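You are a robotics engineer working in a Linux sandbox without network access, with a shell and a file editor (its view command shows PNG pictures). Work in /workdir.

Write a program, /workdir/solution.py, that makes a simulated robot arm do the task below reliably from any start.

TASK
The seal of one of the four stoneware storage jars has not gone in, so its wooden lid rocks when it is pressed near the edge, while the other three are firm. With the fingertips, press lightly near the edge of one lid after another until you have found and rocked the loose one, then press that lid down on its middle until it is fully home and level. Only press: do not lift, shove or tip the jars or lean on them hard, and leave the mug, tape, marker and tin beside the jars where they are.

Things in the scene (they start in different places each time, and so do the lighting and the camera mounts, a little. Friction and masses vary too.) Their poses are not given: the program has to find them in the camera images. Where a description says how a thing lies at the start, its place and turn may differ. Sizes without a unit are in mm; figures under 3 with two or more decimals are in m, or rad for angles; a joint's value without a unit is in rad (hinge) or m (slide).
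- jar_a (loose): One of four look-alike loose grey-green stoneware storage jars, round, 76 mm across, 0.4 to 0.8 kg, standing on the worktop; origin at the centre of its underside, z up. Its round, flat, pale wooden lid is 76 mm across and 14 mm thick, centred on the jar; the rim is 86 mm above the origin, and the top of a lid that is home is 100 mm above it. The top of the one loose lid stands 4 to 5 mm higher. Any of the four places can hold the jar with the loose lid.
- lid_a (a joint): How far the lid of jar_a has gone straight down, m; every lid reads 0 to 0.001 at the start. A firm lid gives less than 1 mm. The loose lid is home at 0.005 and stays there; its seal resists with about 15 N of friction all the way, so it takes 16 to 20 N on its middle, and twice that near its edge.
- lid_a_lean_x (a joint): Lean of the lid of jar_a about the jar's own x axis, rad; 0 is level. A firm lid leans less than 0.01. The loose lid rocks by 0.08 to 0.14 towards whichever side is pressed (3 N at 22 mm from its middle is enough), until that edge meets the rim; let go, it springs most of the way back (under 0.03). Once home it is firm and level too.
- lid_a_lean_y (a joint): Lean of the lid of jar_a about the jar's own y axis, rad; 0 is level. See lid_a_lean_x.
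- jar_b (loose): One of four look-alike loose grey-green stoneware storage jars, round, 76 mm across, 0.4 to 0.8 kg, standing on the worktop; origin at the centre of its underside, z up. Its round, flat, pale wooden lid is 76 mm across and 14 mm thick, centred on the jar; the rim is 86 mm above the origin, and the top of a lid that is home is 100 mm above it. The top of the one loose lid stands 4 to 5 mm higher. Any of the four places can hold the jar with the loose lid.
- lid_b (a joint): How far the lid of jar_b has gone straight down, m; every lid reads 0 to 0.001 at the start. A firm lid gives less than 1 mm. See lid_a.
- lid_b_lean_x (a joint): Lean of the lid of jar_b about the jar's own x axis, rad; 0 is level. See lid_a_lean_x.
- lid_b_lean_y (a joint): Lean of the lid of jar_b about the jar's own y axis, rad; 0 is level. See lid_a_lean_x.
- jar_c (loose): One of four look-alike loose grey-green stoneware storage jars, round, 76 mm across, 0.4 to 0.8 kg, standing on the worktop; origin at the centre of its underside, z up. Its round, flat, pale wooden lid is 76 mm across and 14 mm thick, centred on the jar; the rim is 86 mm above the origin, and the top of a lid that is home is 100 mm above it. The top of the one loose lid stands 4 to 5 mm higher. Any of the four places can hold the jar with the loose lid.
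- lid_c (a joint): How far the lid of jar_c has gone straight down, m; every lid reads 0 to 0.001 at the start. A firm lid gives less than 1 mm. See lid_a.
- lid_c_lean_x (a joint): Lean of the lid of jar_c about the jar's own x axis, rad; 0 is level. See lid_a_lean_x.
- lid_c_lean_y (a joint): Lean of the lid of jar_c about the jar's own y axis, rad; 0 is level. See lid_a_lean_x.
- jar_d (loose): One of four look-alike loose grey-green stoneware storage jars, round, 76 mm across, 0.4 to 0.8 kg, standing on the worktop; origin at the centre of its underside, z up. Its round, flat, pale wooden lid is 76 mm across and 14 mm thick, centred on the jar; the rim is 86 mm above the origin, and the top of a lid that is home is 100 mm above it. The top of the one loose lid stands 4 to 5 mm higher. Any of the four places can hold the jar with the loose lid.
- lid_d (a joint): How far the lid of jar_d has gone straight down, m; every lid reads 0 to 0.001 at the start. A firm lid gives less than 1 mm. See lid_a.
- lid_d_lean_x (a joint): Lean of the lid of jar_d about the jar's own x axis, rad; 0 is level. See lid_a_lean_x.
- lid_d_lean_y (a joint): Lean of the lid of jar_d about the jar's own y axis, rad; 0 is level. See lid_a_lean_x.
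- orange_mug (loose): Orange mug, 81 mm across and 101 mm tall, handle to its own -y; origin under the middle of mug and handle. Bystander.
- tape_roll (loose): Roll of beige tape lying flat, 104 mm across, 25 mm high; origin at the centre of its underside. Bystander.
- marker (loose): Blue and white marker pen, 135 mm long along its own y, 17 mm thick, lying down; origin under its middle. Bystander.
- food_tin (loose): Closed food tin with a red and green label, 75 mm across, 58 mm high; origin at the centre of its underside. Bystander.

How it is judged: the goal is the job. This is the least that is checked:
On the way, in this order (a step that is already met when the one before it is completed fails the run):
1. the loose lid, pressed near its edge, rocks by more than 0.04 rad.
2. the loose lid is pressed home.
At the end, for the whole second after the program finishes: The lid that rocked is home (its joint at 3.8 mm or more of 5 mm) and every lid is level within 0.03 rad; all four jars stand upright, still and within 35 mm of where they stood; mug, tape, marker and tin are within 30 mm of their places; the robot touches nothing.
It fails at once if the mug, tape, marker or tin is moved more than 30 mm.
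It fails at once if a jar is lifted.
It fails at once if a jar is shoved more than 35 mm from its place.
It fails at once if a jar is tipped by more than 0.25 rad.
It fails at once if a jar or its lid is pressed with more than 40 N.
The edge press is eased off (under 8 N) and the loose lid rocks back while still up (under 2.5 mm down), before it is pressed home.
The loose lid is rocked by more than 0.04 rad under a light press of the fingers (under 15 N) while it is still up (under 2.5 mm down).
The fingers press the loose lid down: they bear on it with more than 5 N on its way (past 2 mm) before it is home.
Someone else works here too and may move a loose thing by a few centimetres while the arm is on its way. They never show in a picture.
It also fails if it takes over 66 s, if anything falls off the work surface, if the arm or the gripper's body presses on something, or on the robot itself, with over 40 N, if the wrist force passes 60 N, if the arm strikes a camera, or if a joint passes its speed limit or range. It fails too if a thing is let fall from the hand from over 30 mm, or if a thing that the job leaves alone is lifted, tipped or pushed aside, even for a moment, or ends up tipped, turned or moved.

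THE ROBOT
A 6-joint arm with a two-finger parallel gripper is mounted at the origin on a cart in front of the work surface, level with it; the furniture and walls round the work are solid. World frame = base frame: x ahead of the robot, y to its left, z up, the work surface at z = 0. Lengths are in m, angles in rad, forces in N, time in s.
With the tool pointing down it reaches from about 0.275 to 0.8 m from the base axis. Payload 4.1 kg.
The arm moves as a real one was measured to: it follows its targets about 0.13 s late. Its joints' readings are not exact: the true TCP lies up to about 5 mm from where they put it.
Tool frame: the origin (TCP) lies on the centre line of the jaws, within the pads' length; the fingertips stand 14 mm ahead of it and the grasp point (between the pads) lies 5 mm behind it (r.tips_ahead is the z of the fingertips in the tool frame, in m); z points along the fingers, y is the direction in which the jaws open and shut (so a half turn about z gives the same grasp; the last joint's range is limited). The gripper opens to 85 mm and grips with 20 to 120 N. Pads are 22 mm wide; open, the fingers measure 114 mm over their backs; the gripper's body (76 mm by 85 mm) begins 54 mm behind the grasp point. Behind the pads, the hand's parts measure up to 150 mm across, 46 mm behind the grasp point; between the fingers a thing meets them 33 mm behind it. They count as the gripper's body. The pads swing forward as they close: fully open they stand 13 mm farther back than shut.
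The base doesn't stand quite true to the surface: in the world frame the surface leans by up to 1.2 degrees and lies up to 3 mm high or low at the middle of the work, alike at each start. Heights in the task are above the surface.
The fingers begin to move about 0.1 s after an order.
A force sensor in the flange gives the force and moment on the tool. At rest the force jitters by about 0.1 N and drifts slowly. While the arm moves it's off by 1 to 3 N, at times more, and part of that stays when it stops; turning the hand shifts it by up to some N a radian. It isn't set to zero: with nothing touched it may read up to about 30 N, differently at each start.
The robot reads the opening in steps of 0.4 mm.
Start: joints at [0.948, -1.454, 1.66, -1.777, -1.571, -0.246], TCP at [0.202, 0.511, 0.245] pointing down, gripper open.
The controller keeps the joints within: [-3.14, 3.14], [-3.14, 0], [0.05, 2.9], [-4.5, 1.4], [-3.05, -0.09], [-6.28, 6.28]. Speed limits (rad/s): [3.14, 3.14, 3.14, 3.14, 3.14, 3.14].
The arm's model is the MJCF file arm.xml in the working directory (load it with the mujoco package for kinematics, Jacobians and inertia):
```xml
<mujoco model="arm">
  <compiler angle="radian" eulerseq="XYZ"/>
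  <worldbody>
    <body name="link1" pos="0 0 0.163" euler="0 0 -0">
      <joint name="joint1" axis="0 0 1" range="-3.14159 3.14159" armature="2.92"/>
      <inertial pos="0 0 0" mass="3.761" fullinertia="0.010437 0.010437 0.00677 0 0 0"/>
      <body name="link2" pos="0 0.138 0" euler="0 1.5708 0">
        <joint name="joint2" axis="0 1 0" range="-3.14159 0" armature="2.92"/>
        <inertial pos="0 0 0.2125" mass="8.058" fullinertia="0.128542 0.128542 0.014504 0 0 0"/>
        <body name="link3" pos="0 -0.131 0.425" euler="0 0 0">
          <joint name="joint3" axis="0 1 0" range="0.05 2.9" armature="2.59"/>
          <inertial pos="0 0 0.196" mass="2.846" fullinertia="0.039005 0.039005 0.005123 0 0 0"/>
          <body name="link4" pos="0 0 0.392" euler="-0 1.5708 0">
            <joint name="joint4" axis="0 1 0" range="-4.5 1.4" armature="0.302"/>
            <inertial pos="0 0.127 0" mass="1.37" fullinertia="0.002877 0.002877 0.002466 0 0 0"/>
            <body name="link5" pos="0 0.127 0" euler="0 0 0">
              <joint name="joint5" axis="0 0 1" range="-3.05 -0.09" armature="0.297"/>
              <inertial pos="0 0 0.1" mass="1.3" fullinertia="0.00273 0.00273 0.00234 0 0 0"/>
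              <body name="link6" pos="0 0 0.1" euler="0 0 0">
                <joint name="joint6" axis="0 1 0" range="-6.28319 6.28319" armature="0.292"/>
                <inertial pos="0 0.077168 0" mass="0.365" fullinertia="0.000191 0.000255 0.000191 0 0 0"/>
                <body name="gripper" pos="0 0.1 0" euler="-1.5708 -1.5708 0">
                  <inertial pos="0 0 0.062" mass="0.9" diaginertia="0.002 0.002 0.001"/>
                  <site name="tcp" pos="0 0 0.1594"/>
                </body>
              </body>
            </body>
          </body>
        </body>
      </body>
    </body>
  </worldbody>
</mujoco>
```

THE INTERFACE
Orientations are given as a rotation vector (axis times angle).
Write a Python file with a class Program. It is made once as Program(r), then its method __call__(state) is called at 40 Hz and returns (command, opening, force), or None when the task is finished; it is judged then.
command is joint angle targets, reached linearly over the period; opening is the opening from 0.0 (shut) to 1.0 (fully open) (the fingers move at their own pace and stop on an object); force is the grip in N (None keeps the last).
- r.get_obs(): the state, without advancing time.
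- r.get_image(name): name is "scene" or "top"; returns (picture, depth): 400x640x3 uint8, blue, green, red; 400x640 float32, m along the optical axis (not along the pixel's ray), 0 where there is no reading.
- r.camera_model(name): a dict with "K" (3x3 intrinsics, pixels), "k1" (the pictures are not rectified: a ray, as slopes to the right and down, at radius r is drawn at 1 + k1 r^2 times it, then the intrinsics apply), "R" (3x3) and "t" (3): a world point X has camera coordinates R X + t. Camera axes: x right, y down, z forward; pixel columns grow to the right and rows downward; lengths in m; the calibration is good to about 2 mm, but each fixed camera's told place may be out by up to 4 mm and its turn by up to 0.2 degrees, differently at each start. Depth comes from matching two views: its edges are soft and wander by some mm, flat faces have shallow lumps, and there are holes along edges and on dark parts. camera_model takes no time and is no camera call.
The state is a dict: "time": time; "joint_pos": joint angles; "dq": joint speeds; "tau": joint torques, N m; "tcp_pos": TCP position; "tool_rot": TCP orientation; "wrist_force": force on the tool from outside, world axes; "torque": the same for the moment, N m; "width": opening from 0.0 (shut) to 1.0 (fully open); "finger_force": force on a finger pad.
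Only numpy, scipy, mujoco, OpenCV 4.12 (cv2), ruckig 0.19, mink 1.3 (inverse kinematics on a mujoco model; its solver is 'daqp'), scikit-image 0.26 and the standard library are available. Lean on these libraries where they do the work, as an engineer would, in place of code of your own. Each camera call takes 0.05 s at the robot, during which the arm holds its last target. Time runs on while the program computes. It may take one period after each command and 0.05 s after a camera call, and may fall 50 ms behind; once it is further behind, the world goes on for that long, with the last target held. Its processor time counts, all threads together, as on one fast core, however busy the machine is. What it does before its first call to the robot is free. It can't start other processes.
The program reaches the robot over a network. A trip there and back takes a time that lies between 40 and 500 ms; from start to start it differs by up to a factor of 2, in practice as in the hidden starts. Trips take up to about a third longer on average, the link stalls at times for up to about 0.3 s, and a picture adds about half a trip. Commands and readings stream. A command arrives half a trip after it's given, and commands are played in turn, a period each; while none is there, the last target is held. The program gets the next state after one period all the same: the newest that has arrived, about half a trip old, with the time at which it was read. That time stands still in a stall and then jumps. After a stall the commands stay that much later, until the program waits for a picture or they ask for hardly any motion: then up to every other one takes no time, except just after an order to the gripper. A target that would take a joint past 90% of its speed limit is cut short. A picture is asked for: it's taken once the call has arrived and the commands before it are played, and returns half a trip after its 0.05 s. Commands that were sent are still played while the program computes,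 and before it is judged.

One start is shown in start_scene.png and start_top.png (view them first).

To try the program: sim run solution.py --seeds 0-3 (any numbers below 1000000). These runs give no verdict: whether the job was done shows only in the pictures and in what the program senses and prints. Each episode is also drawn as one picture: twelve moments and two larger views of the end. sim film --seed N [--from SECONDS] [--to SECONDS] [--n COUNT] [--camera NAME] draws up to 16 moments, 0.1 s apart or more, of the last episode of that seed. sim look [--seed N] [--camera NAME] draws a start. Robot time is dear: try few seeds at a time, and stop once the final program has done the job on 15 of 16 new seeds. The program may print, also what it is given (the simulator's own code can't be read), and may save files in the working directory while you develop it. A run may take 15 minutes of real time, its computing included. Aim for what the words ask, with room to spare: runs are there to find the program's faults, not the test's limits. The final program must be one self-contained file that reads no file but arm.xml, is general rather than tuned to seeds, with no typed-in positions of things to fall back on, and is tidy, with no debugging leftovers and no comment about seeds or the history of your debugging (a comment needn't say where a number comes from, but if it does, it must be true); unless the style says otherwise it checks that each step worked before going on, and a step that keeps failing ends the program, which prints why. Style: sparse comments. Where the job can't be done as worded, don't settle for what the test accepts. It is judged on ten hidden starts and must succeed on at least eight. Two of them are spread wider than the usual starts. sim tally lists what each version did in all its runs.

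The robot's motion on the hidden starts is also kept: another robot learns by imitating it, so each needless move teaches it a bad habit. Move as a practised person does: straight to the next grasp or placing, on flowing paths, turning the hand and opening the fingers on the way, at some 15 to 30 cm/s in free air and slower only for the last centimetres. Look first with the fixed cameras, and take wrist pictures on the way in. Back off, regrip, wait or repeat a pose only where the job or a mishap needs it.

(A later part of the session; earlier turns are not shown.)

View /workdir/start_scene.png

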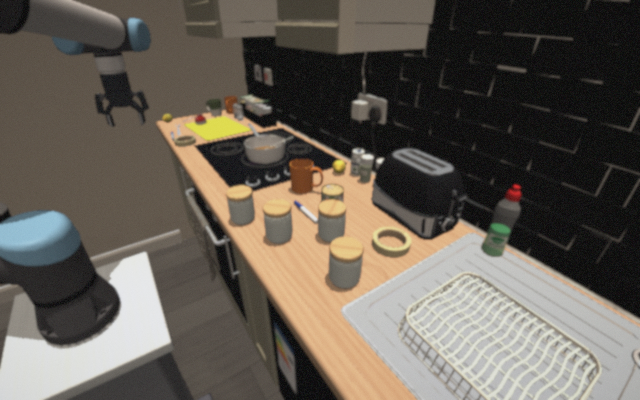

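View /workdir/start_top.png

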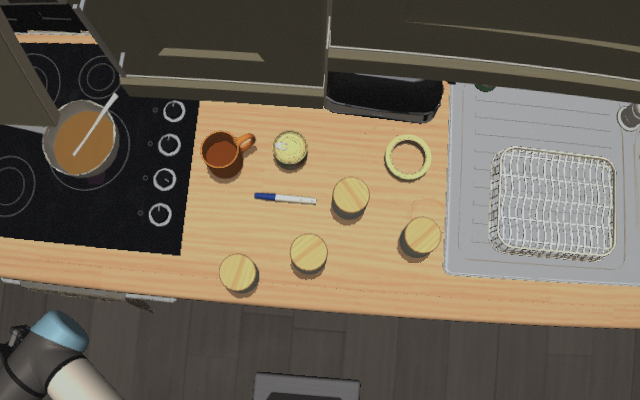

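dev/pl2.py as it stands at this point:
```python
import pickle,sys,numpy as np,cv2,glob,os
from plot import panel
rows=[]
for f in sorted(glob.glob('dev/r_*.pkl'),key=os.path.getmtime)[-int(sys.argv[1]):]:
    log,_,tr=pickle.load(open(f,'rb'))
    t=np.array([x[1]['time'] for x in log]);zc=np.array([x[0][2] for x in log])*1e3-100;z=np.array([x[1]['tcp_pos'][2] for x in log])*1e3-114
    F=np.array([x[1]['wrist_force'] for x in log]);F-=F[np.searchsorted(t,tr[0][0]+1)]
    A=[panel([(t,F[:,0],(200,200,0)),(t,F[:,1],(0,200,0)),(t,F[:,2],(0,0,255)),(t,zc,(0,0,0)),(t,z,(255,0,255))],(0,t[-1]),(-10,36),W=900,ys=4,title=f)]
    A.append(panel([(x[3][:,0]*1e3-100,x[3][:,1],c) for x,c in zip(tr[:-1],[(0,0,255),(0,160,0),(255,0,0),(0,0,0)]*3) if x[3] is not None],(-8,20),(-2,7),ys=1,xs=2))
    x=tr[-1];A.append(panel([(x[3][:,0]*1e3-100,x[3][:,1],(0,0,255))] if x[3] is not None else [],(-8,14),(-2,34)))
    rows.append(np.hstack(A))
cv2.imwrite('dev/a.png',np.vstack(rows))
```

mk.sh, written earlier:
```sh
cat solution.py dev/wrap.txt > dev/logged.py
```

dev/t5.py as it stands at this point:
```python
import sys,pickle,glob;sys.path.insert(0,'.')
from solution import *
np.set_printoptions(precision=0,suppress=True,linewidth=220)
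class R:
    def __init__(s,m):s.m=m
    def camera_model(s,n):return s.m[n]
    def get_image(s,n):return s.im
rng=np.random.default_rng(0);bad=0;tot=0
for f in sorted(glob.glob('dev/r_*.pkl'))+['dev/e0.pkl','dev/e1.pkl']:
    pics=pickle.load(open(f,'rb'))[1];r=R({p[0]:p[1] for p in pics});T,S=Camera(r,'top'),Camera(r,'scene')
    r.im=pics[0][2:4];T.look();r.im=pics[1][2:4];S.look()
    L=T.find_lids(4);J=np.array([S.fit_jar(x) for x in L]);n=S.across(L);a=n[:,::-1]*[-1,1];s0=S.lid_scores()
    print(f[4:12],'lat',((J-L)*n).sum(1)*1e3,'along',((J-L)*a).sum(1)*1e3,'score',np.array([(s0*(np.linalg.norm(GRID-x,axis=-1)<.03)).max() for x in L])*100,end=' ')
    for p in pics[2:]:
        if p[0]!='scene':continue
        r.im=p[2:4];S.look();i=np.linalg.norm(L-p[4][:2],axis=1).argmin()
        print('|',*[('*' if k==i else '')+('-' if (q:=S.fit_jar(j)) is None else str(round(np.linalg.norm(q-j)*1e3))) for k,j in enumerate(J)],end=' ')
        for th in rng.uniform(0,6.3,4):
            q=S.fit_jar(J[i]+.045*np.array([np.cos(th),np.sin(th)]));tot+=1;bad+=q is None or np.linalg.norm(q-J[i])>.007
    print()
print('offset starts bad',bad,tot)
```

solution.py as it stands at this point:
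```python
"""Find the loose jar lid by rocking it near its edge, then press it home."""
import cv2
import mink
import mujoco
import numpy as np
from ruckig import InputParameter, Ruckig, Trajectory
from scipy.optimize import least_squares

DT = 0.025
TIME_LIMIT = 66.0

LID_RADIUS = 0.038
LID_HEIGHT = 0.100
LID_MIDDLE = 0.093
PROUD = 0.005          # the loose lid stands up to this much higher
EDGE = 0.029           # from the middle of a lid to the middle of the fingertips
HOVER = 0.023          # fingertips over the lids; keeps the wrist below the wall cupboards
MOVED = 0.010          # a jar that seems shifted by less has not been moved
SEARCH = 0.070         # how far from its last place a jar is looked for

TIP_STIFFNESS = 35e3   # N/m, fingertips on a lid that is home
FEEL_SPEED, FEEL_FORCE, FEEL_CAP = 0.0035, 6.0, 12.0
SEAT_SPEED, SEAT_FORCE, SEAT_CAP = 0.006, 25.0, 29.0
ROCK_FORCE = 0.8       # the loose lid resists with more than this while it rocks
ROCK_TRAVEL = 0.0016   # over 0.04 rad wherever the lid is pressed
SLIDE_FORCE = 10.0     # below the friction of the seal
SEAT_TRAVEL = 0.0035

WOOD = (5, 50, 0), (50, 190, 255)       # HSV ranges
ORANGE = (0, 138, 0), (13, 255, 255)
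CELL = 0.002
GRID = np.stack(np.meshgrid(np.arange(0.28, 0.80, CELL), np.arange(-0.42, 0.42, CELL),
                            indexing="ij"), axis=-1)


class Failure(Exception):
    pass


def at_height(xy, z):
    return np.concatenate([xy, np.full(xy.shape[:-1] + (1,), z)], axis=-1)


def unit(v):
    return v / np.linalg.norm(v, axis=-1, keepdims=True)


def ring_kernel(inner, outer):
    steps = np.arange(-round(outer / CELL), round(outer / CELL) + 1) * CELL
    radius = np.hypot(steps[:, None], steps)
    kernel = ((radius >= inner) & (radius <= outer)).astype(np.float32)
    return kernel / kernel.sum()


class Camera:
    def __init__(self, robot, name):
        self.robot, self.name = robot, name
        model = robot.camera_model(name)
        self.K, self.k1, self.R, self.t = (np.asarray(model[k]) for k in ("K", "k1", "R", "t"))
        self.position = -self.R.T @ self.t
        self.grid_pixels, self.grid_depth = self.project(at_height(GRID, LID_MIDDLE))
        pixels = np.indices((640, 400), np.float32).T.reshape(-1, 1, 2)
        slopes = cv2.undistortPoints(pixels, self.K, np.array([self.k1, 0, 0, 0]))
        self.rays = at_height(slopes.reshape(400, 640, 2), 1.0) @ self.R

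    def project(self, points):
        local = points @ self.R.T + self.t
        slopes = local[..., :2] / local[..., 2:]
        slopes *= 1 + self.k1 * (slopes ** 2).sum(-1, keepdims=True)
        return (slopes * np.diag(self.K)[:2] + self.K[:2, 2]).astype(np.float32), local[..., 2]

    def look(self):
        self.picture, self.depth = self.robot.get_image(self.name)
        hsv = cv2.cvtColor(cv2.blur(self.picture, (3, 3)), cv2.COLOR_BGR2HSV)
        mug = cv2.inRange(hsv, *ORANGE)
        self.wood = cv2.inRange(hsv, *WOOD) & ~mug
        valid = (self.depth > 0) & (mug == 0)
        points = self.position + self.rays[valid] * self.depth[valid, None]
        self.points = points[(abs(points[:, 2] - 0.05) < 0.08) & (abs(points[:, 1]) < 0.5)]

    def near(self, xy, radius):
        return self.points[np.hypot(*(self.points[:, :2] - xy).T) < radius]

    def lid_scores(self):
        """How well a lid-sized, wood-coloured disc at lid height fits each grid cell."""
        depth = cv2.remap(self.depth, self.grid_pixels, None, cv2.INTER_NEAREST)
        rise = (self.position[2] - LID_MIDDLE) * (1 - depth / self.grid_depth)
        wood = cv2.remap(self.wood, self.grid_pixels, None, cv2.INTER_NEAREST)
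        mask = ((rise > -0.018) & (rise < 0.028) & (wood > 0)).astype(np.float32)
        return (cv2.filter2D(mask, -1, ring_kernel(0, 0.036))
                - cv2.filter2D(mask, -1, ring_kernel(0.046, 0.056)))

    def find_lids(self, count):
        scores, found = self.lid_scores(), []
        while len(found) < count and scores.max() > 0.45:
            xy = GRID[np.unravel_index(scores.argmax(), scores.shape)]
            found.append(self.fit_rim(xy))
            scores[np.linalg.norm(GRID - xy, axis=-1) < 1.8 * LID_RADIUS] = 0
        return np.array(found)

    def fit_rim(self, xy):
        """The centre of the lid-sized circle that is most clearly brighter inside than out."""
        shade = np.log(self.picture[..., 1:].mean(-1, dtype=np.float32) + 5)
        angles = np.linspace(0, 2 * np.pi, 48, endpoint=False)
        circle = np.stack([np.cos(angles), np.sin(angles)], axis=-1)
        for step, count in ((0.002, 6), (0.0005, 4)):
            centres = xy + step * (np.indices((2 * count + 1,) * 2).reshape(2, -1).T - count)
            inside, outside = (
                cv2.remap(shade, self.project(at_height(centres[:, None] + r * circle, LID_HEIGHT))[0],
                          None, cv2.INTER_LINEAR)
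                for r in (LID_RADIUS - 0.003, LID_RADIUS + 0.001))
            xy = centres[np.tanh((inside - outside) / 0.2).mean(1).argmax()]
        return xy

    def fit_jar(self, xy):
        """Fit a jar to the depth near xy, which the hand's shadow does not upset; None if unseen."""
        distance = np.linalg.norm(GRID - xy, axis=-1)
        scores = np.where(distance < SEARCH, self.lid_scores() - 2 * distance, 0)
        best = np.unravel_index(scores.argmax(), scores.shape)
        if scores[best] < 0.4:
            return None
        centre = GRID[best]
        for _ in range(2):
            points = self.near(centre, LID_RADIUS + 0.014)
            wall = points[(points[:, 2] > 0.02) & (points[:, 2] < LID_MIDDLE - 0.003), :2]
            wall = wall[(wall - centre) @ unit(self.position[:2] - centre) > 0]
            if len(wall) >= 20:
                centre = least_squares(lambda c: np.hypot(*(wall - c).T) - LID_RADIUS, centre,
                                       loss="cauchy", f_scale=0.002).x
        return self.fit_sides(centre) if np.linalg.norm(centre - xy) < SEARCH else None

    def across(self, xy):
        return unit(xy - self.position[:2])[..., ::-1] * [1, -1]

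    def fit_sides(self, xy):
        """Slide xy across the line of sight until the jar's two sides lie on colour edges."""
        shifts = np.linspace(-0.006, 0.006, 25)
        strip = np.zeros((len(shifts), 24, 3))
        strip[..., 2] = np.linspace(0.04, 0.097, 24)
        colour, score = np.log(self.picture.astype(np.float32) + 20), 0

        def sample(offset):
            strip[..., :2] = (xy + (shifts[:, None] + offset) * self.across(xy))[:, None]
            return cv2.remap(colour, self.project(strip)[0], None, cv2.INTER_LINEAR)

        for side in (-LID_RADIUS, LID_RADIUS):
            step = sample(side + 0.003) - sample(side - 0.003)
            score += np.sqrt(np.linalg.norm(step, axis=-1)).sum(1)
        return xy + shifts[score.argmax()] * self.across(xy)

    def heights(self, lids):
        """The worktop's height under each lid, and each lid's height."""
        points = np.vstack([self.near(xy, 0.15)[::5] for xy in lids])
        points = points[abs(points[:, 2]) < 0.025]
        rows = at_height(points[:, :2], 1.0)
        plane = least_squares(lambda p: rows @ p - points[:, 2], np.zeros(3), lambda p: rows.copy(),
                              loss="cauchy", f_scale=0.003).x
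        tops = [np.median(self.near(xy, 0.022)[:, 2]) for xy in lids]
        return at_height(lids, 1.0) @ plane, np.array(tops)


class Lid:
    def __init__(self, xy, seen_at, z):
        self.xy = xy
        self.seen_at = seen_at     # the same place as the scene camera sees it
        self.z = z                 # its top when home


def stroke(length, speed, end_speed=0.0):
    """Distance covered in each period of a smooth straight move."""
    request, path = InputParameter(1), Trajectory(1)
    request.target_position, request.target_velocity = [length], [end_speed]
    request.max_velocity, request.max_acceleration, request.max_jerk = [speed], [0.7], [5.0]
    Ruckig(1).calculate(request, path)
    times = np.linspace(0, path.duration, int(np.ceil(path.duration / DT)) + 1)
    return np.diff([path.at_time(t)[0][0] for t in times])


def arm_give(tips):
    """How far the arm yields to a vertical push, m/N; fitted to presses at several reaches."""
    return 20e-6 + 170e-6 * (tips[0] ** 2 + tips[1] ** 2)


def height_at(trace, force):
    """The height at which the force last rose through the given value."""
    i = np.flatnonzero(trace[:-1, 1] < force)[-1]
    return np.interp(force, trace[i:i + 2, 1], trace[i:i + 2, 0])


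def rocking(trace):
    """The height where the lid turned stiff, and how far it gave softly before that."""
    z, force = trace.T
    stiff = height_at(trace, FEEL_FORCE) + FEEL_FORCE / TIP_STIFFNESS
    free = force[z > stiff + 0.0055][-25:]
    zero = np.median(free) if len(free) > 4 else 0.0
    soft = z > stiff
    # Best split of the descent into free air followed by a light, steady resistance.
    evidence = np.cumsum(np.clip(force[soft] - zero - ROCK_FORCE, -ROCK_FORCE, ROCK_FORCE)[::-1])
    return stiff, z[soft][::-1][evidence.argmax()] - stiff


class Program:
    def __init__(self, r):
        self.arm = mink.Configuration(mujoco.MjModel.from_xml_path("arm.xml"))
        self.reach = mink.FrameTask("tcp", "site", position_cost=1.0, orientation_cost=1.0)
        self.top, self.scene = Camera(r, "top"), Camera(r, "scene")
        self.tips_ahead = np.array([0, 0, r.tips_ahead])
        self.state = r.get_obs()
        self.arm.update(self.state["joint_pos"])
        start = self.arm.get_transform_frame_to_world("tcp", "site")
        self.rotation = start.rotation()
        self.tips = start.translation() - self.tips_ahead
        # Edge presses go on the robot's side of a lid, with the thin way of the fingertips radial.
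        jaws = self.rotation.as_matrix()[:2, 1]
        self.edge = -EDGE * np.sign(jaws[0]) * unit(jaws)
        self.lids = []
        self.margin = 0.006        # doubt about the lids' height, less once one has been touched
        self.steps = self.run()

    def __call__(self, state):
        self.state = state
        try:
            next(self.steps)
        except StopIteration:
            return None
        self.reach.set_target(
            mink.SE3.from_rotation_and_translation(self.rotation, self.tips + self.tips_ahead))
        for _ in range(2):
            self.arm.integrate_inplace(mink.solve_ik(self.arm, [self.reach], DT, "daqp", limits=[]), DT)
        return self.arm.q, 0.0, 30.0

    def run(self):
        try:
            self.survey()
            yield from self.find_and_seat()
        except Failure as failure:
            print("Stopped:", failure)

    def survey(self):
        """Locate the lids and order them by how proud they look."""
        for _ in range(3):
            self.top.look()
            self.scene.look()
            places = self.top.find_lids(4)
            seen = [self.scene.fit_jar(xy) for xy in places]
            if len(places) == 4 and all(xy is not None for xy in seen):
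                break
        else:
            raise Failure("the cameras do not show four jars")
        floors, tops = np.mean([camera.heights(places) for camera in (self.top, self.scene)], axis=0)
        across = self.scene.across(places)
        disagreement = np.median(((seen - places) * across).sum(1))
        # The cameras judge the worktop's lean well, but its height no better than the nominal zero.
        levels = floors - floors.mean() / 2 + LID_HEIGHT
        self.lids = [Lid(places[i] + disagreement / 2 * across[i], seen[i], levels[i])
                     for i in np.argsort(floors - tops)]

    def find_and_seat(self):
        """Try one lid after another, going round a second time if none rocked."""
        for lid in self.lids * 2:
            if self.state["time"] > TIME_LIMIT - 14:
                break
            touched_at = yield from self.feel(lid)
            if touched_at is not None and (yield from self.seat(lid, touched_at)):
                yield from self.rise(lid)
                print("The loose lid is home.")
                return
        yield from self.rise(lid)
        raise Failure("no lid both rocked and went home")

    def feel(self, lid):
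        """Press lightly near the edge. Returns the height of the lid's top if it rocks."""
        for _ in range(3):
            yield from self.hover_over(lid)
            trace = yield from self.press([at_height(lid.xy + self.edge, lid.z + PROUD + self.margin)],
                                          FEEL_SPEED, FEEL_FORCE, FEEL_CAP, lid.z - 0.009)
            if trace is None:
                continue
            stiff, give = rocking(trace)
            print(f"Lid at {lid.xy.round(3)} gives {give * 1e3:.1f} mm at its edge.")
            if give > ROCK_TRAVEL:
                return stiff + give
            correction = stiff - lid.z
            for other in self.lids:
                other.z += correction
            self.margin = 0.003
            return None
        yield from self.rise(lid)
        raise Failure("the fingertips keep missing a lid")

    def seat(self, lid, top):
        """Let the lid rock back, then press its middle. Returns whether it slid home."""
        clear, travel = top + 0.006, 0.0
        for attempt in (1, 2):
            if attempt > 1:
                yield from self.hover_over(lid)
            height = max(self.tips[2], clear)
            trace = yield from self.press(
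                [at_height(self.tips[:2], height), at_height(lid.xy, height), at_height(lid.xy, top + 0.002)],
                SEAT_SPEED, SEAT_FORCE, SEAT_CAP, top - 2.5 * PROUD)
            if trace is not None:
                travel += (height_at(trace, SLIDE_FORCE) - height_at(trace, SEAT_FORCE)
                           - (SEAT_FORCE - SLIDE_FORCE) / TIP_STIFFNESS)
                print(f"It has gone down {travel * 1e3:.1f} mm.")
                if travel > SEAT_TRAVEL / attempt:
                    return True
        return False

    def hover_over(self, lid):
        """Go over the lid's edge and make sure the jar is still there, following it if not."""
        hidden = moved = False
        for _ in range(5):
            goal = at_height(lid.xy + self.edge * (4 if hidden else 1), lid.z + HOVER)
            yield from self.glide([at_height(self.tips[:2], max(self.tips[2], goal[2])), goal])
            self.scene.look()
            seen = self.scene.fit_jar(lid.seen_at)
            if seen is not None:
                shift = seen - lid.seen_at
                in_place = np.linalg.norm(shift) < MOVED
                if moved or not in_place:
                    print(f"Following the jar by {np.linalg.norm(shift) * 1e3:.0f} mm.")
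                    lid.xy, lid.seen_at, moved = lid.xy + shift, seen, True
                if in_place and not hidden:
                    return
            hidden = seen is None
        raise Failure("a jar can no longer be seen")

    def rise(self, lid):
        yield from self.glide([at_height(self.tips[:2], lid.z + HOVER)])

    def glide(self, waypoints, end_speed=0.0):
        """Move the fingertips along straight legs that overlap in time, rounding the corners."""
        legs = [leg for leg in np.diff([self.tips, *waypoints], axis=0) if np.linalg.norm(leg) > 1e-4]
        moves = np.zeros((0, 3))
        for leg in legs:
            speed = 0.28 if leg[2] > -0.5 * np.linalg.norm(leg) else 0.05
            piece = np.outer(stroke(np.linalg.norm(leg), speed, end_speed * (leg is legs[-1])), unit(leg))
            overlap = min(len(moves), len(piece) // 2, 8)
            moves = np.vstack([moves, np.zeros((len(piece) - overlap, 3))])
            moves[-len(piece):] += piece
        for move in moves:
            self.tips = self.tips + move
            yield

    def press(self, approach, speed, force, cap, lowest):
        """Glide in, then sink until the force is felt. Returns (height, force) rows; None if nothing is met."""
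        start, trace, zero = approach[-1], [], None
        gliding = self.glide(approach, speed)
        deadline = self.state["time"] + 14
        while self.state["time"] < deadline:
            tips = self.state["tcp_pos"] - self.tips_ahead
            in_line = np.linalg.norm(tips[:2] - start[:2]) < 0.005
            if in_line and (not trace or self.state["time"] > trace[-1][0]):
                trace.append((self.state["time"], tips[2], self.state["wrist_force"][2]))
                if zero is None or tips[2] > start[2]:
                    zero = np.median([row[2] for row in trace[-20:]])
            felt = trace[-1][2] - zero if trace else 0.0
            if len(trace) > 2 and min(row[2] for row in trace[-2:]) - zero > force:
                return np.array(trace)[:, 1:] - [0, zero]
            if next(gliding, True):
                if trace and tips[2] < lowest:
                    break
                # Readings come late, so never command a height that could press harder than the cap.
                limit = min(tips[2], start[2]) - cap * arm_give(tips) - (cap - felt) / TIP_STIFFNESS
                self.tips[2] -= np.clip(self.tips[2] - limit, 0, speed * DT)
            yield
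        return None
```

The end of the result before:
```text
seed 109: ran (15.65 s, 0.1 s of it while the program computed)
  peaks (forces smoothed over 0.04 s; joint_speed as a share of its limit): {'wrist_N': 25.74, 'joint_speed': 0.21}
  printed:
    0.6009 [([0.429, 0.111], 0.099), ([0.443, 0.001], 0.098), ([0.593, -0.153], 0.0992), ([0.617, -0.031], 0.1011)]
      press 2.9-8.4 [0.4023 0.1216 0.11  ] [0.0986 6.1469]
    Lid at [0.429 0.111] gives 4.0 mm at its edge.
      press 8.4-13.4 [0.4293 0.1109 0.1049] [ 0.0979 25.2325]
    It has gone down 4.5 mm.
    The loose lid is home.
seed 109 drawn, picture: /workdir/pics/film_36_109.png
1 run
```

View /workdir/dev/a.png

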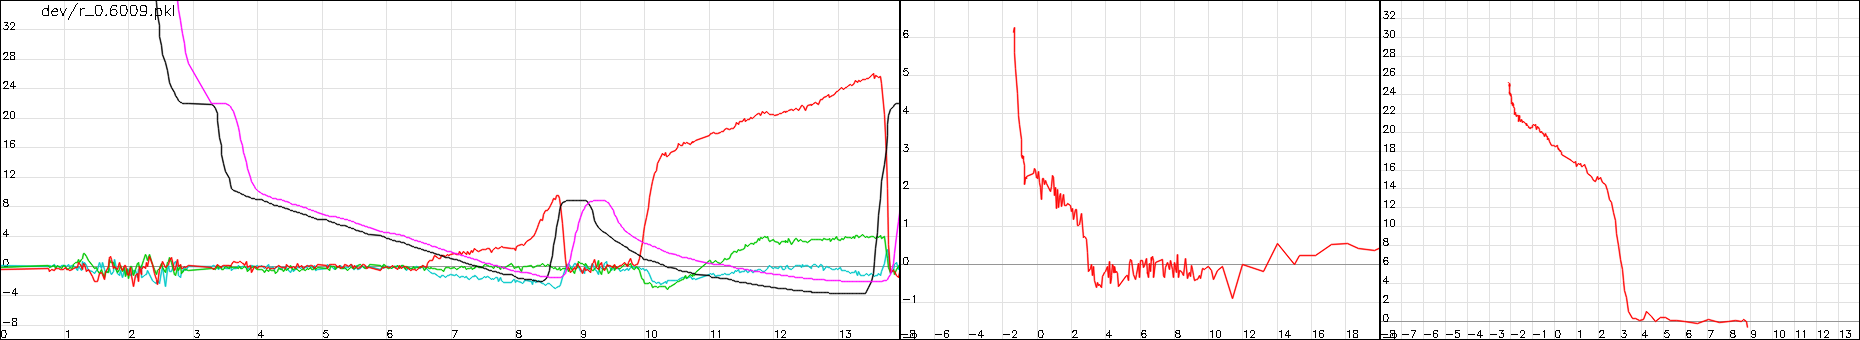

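```bash
cd /workdir; cat > dev/t9.py <<'E'
exec(open('dev/t5.py').read().split('rng=')[0])
np.set_printoptions(precision=1)
for f in sorted(glob.glob('dev/r_*.pkl')):
    log,pics,tr=pickle.load(open(f,'rb'));r=R({p[0]:p[1] for p in pics});T,S=Camera(r,'top'),Camera(r,'scene')
    t=np.array([x[1]['time'] for x in log]);m=(t>tr[-1][0]+1)&(t<tr[-1][1])
    F=np.array([x[1]['wrist_force'] for x in log])[m];M=np.array([x[1]['torque'] for x in log])[m];F-=np.median(F[:8],0);M-=np.median(M[:8],0)
    k=np.flatnonzero(F[:,2]>14);k=k[3:len(k)//2];f_,m_=F[k].mean(0),M[k].mean(0)
    cop=lambda h:np.array([-m_[1]-h*f_[0],m_[0]-h*f_[1]])/f_[2]*1e3
    r.im=pics[0][2:4];T.look();r.im=pics[1][2:4];S.look();L=T.find_lids(4);J=np.array([S.fit_jar(x) for x in L])
    tip=pics[-1][4];n=S.across(tip[:2]);a=n[::-1]*[-1,1];B=np.array([n,a]);o=[]
    for p in pics[-2:]:
        r.im=p[2:4];S.look();tp=p[4];P=(S.position+S.rays*S.depth[...,None])[S.depth>0]
        Q=P[(np.hypot(*(P[:,:2]-tp[:2]).T)<.03)&(P[:,2]>tp[2]+.006)&(P[:,2]<tp[2]+.034)]
        d=(Q[:,:2]-tp[:2])@B.T;o.append([d[:,0].mean(),np.median(d[abs(d[:,0]-d[:,0].mean())<.007,1])])
    i=np.linalg.norm(L-tip[:2],axis=1).argmin();fl=[c.heights(L)[0].mean() for c in (T,S)]
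    print(f[6:12],tip[:2]*1e3,'F',f_,'cop tcp',B@cop(.014),'flange',B@cop(.1734),'| J-aim',B@(J[i]-tip[:2])*1e3,'finger',*(np.array(o)*1e3),'floor',np.array(fl)*1e3)
E
python3 dev/t9.py
```

```text
0.5554 [632.3 -31.2] F [-2.9  1.8 15.4] cop tcp [-54.    1.5] flange [-18.7   4. ] | J-aim [0.8 5.5] finger [-0.3 -8.3] [ 1.5 -8.4] floor [ 1.7 -1.6]
0.5580 [610.1 189.8] F [-2.5 -1.3 15.2] cop tcp [-27.9 -38.2] flange [-11.  -13.7] | J-aim [-4.3 -1.3] finger [ -6.1 -13.3] [ -0.3 -13.2] floor [1.3 1.9]
0.5642 [462.1 168.5] F [-2.5 -0.4 15. ] cop tcp [-43.6 -11.7] flange [-20.3   0.8] | J-aim [-1.6  4.3] finger [-3.  -9.7] [ 0.2 -9.1] floor [-3.2 -3.4]
0.5727 [ 595.3 -141.7] F [-2.8  3.1 15.5] cop tcp [-68.3  11.4] flange [-26.2   5. ] | J-aim [ 4.4 -1. ] finger [  0.5 -14.3] [  2.3 -14.8] floor [-9.2  0.6]
0.5735 [478.7 225.9] F [-0.6 -2.1 15.6] cop tcp [-14.7 -35.1] flange [-15.1 -12.8] | J-aim [-4.8  3.9] finger [ -1.2 -10.6] [-1.8 -5.3] floor [ 0.3 -4.7]
0.5806 [572.6  32.7] F [-2.7  1.8 15.7] cop tcp [-55.1   7.4] flange [-22.5   6.1] | J-aim [0.6 5.1] finger [ 1.1 -8.7] [ 2.5 -7.4] floor [9.9 1.6]
0.5912 [445.4  -7. ] F [-3.   0.7 15.6] cop tcp [-47.3  -3.7] flange [-16.    1.2] | J-aim [-1.3  6. ] finger [-3.7 -8.1] [-1.8 -8.9] floor [ 1.2 -5.6]
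0.5923 [453.1 204.3] F [-3.7 -1.8 15.1] cop tcp [-50.  -41.3] flange [-19.3 -10.9] | J-aim [-0.2  5.7] finger [ -3.3 -14.4] [ -3.6 -13.4] floor [-9.3 -3.5]
0.5997 [474.5 -33. ] F [-2.8  2.2 15.3] cop tcp [-52.3  15. ] flange [-16.6   7.1] | J-aim [-1.7  4.1] finger [-5.4 -3.6] [-3.8 -6.8] floor [-2.  -4.7]
0.6009 [429.3 110.9] F [-1.1  0.6 17.8] cop tcp [-20.5   5.6] flange [-9.5  3.3] | J-aim [ 0.6 15.6] finger [-4.5 -4.6] [-2.1 -4.3] floor [ 1.8 -4.8]
0.6086 [548.8 -30.6] F [-2.9  1.2 15.6] cop tcp [-58.2   0.5] flange [-26.2   5.7] | J-aim [3.2 7.2] finger [-1.4 -6.6] [-0.3 -9.5] floor [-5.9 -4.1]
0.6131 [514.9 211.5] F [-2.2 -1.2 15.4] cop tcp [-33.9 -30.4] flange [-17.1 -10.9] | J-aim [-3.1 -4.1] finger [ -4.2 -15. ] [ -1.4 -12.9] floor [0.5 3.3]
0.6367 [ 522.4 -147. ] F [-2.9  1.9 15.7] cop tcp [-61.6   2.6] flange [-25.9   3.1] | J-aim [1.9 5.5] finger [-6.4 -7.9] [ -3.8 -10.3] floor [-9.5 -3.4]
0.6387 [462.2  93.1] F [-2.2  0.  15.3] cop tcp [-39.1 -16.8] flange [-18.   -8.3] | J-aim [1.4 5.3] finger [-2.  -8.4] [-0.6 -9.8] floor [-9.5 -2.8]
```

```bash
cd /workdir; cat > dev/t10.py <<'E'
exec(open('dev/t5.py').read().split('rng=')[0])
np.set_printoptions(precision=1)
rows=[]
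for f in sorted(glob.glob('dev/r_*.pkl')):
    log,pics,tr=pickle.load(open(f,'rb'));r=R({p[0]:p[1] for p in pics});T,S=Camera(r,'top'),Camera(r,'scene')
    r.im=pics[0][2:4];T.look();r.im=pics[1][2:4];S.look();L=T.find_lids(4);J=np.array([S.fit_jar(x) for x in L]);n=S.across(L);a=n[:,::-1]*[-1,1]
    print(f[6:12],((J-L)*n).sum(1)*1e3,((J-L)*a).sum(1)*1e3)
    row=[]
    for x in L:
        u,v=T.project(at_height(x,.1))[0].astype(int);im=cv2.resize(T.picture[v-28:v+28,u-28:u+28],None,fx=4,fy=4,interpolation=2)
        for th in np.linspace(0,6.28,24): cv2.circle(im,tuple(((T.project(at_height(x+.038*np.array([np.cos(th),np.sin(th)]),.1))[0]-[u-28,v-28]+.5)*4).astype(int).tolist()),1,(255,0,0),-1)
        cv2.putText(im,f[6:12],(2,14),0,.5,(0,0,255));row.append(im)
    rows.append(np.hstack(row))
    if '6009' in f: cv2.imwrite('dev/b.png',np.hstack([cv2.resize(p[2][170:270,220:320],None,fx=6,fy=6,interpolation=2) for p in pics[1:]]))
cv2.imwrite('dev/a.png',np.hstack([np.vstack(rows[:7]),np.vstack(rows[7:14])]))
E
python3 dev/t10.py
```

View /workdir/dev/a.png

View /workdir/dev/b.png

```text
0.5554 [-0.1  1.4  1.3  0.3] [7.5 4.9 5.5 6.2]
0.5580 [-4.7 -6.2 -7.  -3.1] [-0.1  1.1 -1.3 -2.3]
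0.5642 [-1.5  2.4  0.9 -0.5] [ 4.3  2.5 -1.1  5.8]
0.5727 [8.6 7.1 5.9 8.3] [-1.  -3.4 -3.1 -5.3]
0.5735 [0.6 4.1 6.6 4.9] [4.  2.5 1.4 3.5]
0.5806 [1.9 0.8 2.4 3.6] [5.  5.1 3.8 3.5]
0.5912 [-1.4 -0.  -0.1 -0.4] [6.  8.1 5.  8.5]
0.5923 [1.6 4.2 2.4 3.3] [5.  5.1 3.4 2. ]
0.5997 [-6.5 -4.2 -1.2 -3.9] [5.6 3.8 3.7 4.1]
0.6009 [-1.   0.2  0.9  3.7] [12.3 13.8 15.6 14.8]
0.6086 [5.4 2.7 3.2 5.2] [7.1 8.  4.8 4. ]
0.6131 [-3.2  1.3  2.  -1.4] [-4.1 -1.8 -2.2 -0.2]
0.6367 [0.3 3.6 3.2 5.1] [7.4 5.5 8.2 1.3]
0.6387 [3.8 5.1 4.1 6.2] [5.3 3.5 6.5 3.5]
```

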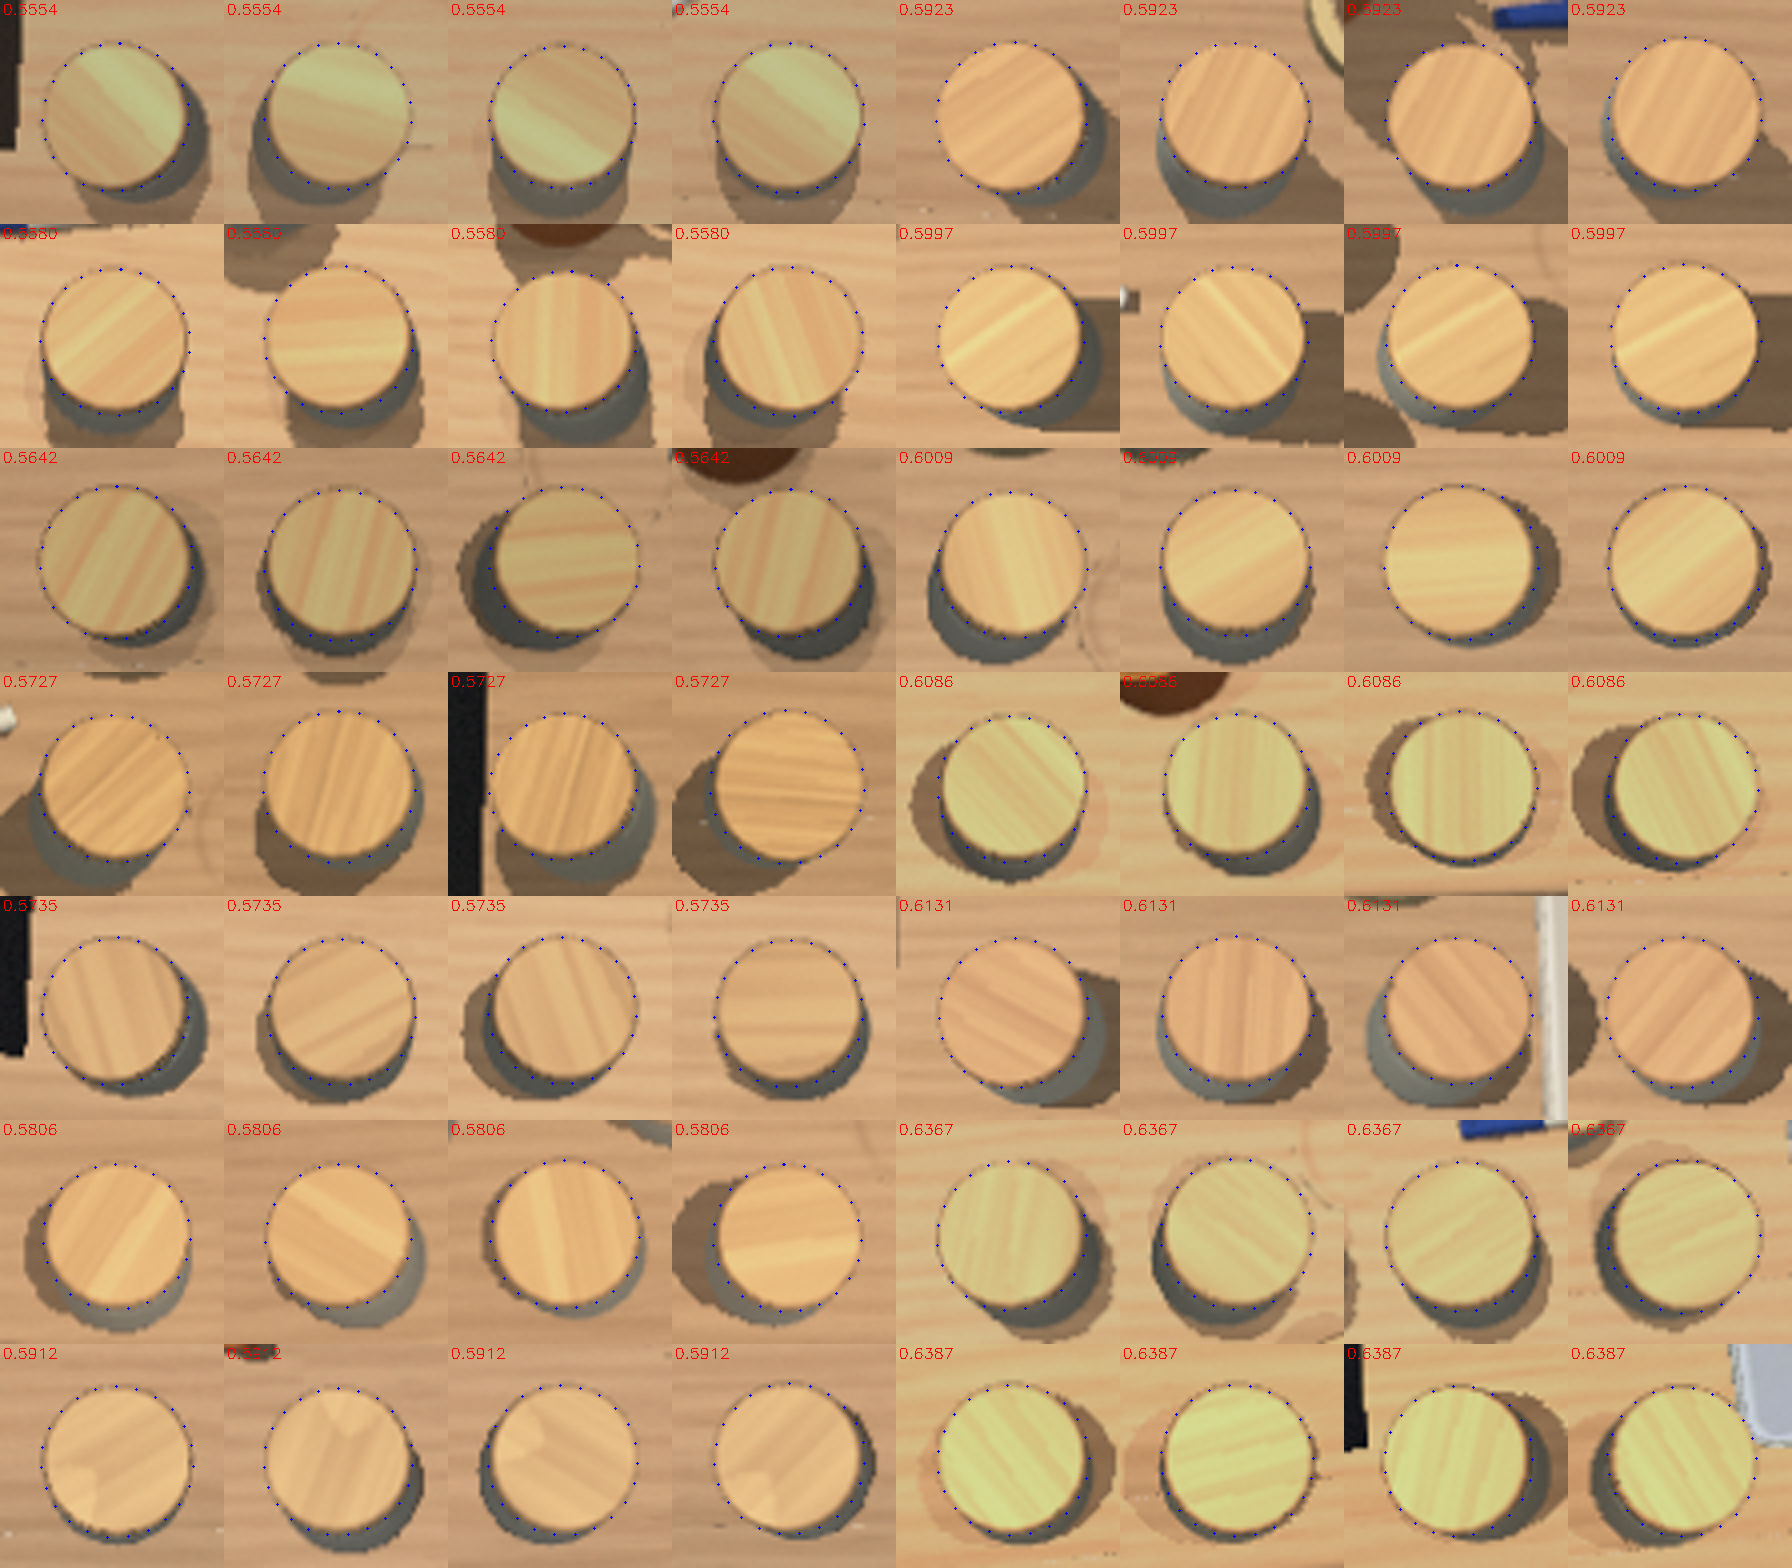

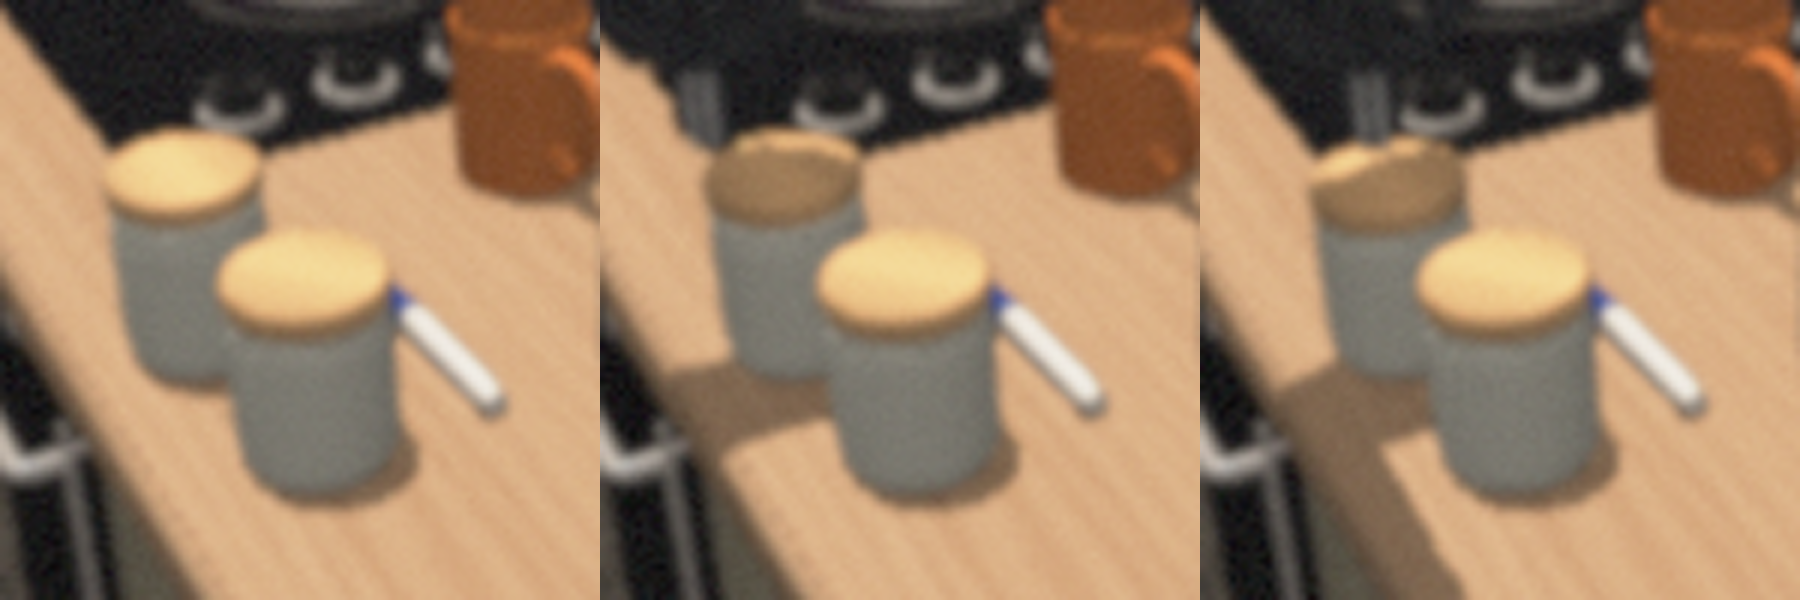

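```bash
cd /workdir; python3 - <<'E'
s=open('solution.py').read()
def rep(a,b):
    global s
    assert s.count(a)==1,a
    s=s.replace(a,b)
rep('''        across = self.scene.across(places)
        disagreement = np.median(((seen - places) * across).sum(1))
''','''        # Either camera may be out of true, so split their difference.
        places = places + np.median(seen - places, axis=0) / 2
''')
rep('''        self.lids = [Lid(places[i] + disagreement / 2 * across[i], seen[i], levels[i])
                     for i in np.argsort(floors - tops)]
''','''        self.lids = [Lid(places[i], seen[i], levels[i]) for i in np.argsort(floors - tops)]
''')
rep("np.clip(self.tips[2] - limit, 0, speed * DT)","np.clip(self.tips[2] - limit, CREEP * DT, speed * DT)")
rep("so never command a height that could press harder than the cap.","so only creep past the height that could press as hard as the cap.")
rep("ROCK_FORCE = 0.8 ","CREEP = 0.0003         # m/s, the slowest a press advances\nROCK_FORCE = 0.8 ")
open('solution.py','w').write(s)
E
sh dev/mk.sh; sim run dev/logged.py --seeds 109; python3 dev/pl2.py 1; sim run solution.py --seeds 200-207 | grep -v drawn
```

View /workdir/dev/a.png

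```text
seed 109: ran (13.87 s, 0.08 s of it while the program computed)
  peaks (forces smoothed over 0.04 s; joint_speed as a share of its limit): {'wrist_N': 29.06, 'joint_speed': 0.21}
  printed:
    0.6009 [([0.433, 0.117], 0.099), ([0.446, 0.007], 0.098), ([0.596, -0.147], 0.0992), ([0.621, -0.025], 0.1011)]
      press 2.9-8.2 [0.4058 0.1276 0.11  ] [0.099  7.4293]
    Lid at [0.433 0.117] gives 3.5 mm at its edge.
      press 8.2-11.6 [0.4328 0.1169 0.1047] [ 0.0981 26.3255]
    It has gone down 4.6 mm.
    The loose lid is home.
seed 109 drawn, picture: /workdir/pics/film_37_109.png
1 run
seed 200: ran (12.37 s, 0.12 s of it while the program computed)
  peaks (forces smoothed over 0.04 s; joint_speed as a share of its limit): {'wrist_N': 29.8, 'joint_speed': 0.19}
  printed:
    Lid at [0.524 0.126] gives 3.9 mm at its edge.
    It has gone down 4.5 mm.
    The loose lid is home.
seed 201: ran (14.17 s, 0.08 s of it while the program computed)
  peaks (forces smoothed over 0.04 s; joint_speed as a share of its limit): {'wrist_N': 29.64, 'joint_speed': 0.23}
  printed:
    Lid at [ 0.492 -0.121] gives 3.6 mm at its edge.
    It has gone down 4.7 mm.
    The loose lid is home.
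seed 202: ran (12.28 s, 0.14 s of it while the program computed)
  peaks (forces smoothed over 0.04 s; joint_speed as a share of its limit): {'wrist_N': 29.59, 'joint_speed': 0.2}
  printed:
    Lid at [ 0.563 -0.005] gives 3.1 mm at its edge.
    It has gone down 4.2 mm.
    The loose lid is home.
seed 203: ran (14.37 s, 0.14 s of it while the program computed)
  peaks (forces smoothed over 0.04 s; joint_speed as a share of its limit): {'wrist_N': 31.07, 'joint_speed': 0.22}
  printed:
    Lid at [ 0.528 -0.11 ] gives 3.5 mm at its edge.
    It has gone down 4.3 mm.
    The loose lid is home.
seed 204: ran (11.46 s)
  peaks (forces smoothed over 0.04 s; joint_speed as a share of its limit): {'wrist_N': 28.99, 'joint_speed': 0.24}
  printed:
    Lid at [ 0.48  -0.114] gives 3.1 mm at its edge.
    It has gone down 4.4 mm.
    The loose lid is home.
seed 205: ran (12.61 s, 0.1 s of it while the program computed)
  peaks (forces smoothed over 0.04 s; joint_speed as a share of its limit): {'wrist_N': 30.07, 'joint_speed': 0.2}
  printed:
    Lid at [ 0.606 -0.114] gives 3.1 mm at its edge.
    It has gone down 4.3 mm.
    The loose lid is home.
seed 206: ran (12.32 s)
  peaks (forces smoothed over 0.04 s; joint_speed as a share of its limit): {'wrist_N': 29.29, 'joint_speed': 0.18}
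  printed:
    Lid at [0.516 0.139] gives 3.8 mm at its edge.
    It has gone down 4.6 mm.
    The loose lid is home.
seed 207: ran (15.17 s, 0.07 s of it while the program computed)
  peaks (forces smoothed over 0.04 s; joint_speed as a share of its limit): {'wrist_N': 30.87, 'joint_speed': 0.23}
  printed:
    Lid at [ 0.466 -0.036] gives 3.7 mm at its edge.
    It has gone down 4.8 mm.
    The loose lid is home.
8 run
```

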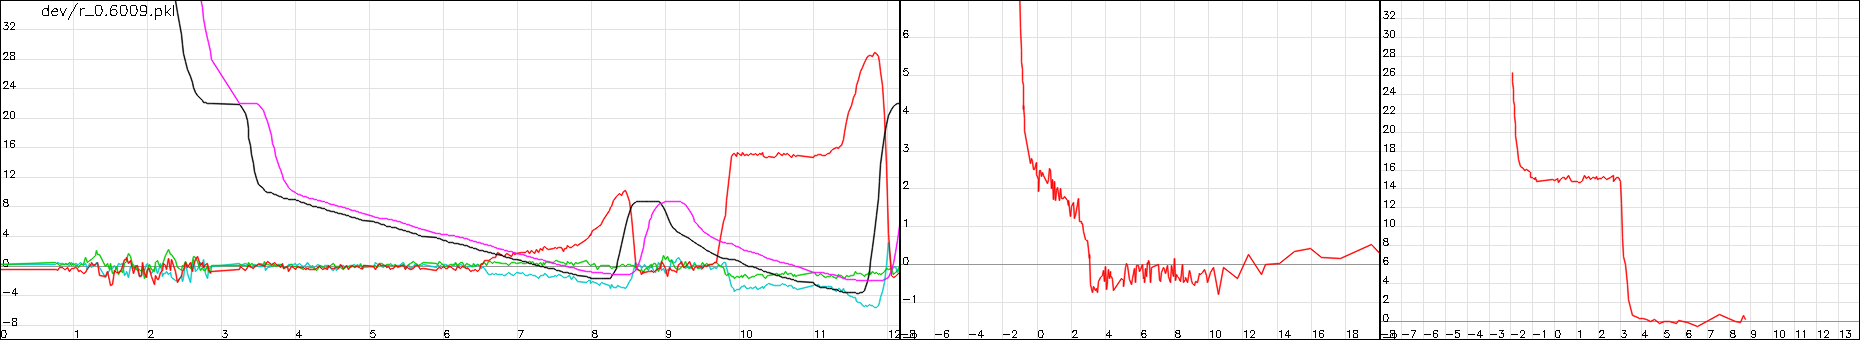

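```bash
cd /workdir; sim run solution.py --seeds 208-215 | grep -v drawn; sim tally
```

```text
seed 208: ran (15.37 s, 0.08 s of it while the program computed)
  peaks (forces smoothed over 0.04 s; joint_speed as a share of its limit): {'wrist_N': 29.57, 'joint_speed': 0.26}
  printed:
    Lid at [ 0.458 -0.211] gives 4.1 mm at its edge.
    It has gone down 4.9 mm.
    The loose lid is home.
seed 209: ran (14.41 s, 0.11 s of it while the program computed)
  peaks (forces smoothed over 0.04 s; joint_speed as a share of its limit): {'wrist_N': 29.03, 'joint_speed': 0.26}
  printed:
    Lid at [ 0.446 -0.173] gives 3.5 mm at its edge.
    It has gone down 4.9 mm.
    The loose lid is home.
seed 210: ran (13.82 s, 0.05 s of it while the program computed)
  peaks (forces smoothed over 0.04 s; joint_speed as a share of its limit): {'wrist_N': 30.47, 'joint_speed': 0.2}
  printed:
    Lid at [ 0.621 -0.124] gives 3.4 mm at its edge.
    It has gone down 4.2 mm.
    The loose lid is home.
seed 211: ran (12.27 s, 0.09 s of it while the program computed)
  peaks (forces smoothed over 0.04 s; joint_speed as a share of its limit): {'wrist_N': 28.8, 'joint_speed': 0.19}
  printed:
    Lid at [0.561 0.024] gives 3.7 mm at its edge.
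    It has gone down 4.1 mm.
    The loose lid is home.
seed 212: ran (13.63 s, 0.08 s of it while the program computed)
  peaks (forces smoothed over 0.04 s; joint_speed as a share of its limit): {'wrist_N': 28.94, 'joint_speed': 0.19}
  printed:
    Lid at [0.51  0.127] gives 3.6 mm at its edge.
    It has gone down 4.6 mm.
    The loose lid is home.
seed 213: ran (11.55 s, 0.1 s of it while the program computed)
  peaks (forces smoothed over 0.04 s; joint_speed as a share of its limit): {'wrist_N': 29.14, 'joint_speed': 0.26}
  printed:
    Lid at [ 0.427 -0.137] gives 3.3 mm at its edge.
    It has gone down 4.2 mm.
    The loose lid is home.
seed 214: ran (11.55 s, 0.12 s of it while the program computed)
  peaks (forces smoothed over 0.04 s; joint_speed as a share of its limit): {'wrist_N': 29.14, 'joint_speed': 0.21}
  printed:
    Lid at [0.432 0.108] gives 3.0 mm at its edge.
    It has gone down 4.3 mm.
    The loose lid is home.
seed 215: ran (12.22 s, 0.14 s of it while the program computed)
  peaks (forces smoothed over 0.04 s; joint_speed as a share of its limit): {'wrist_N': 29.86, 'joint_speed': 0.2}
  printed:
    Lid at [ 0.599 -0.033] gives 3.0 mm at its edge.
    It has gone down 4.3 mm.
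    The loose lid is home.
8 run
version 1, dev/grab.py: 4 runs, on seeds 0-3; peak wrist force 0 N, highest fall 0 mm, largest shift of a thing to be left alone 0 mm
version 2, dev/exp.py: 2 runs, on seeds 0-1; peak wrist force 12 N, highest fall 0 mm, largest shift of a thing to be left alone 2 mm
version 3, dev/logged.py: 4 runs, on seeds 0-3; peak wrist force 36 N, highest fall 0 mm, largest shift of a thing to be left alone 2 mm
version 4, dev/logged.py: 6 runs, on seeds 4-9; peak wrist force 29 N, highest fall 0 mm, largest shift of a thing to be left alone 2 mm
version 5, dev/fault.py: 3 runs, on seeds 10-12; peak wrist force 29 N, highest fall 0 mm, largest shift of a thing to be left alone 2 mm
version 6, solution.py: 16 runs, on seeds 100-115; peak wrist force 31 N, highest fall 0 mm, largest shift of a thing to be left alone 2 mm
version 7, dev/logged.py: 1 runs, on seeds 109; peak wrist force 26 N, highest fall 0 mm, largest shift of a thing to be left alone 2 mm
version 8, dev/logged.py: 1 runs, on seeds 109; peak wrist force 29 N, highest fall 0 mm, largest shift of a thing to be left alone 2 mm
version 9, solution.py as it stands: 16 runs, on seeds 200-215; peak wrist force 31 N, highest fall 0 mm, largest shift of a thing to be left alone 2 mm
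```

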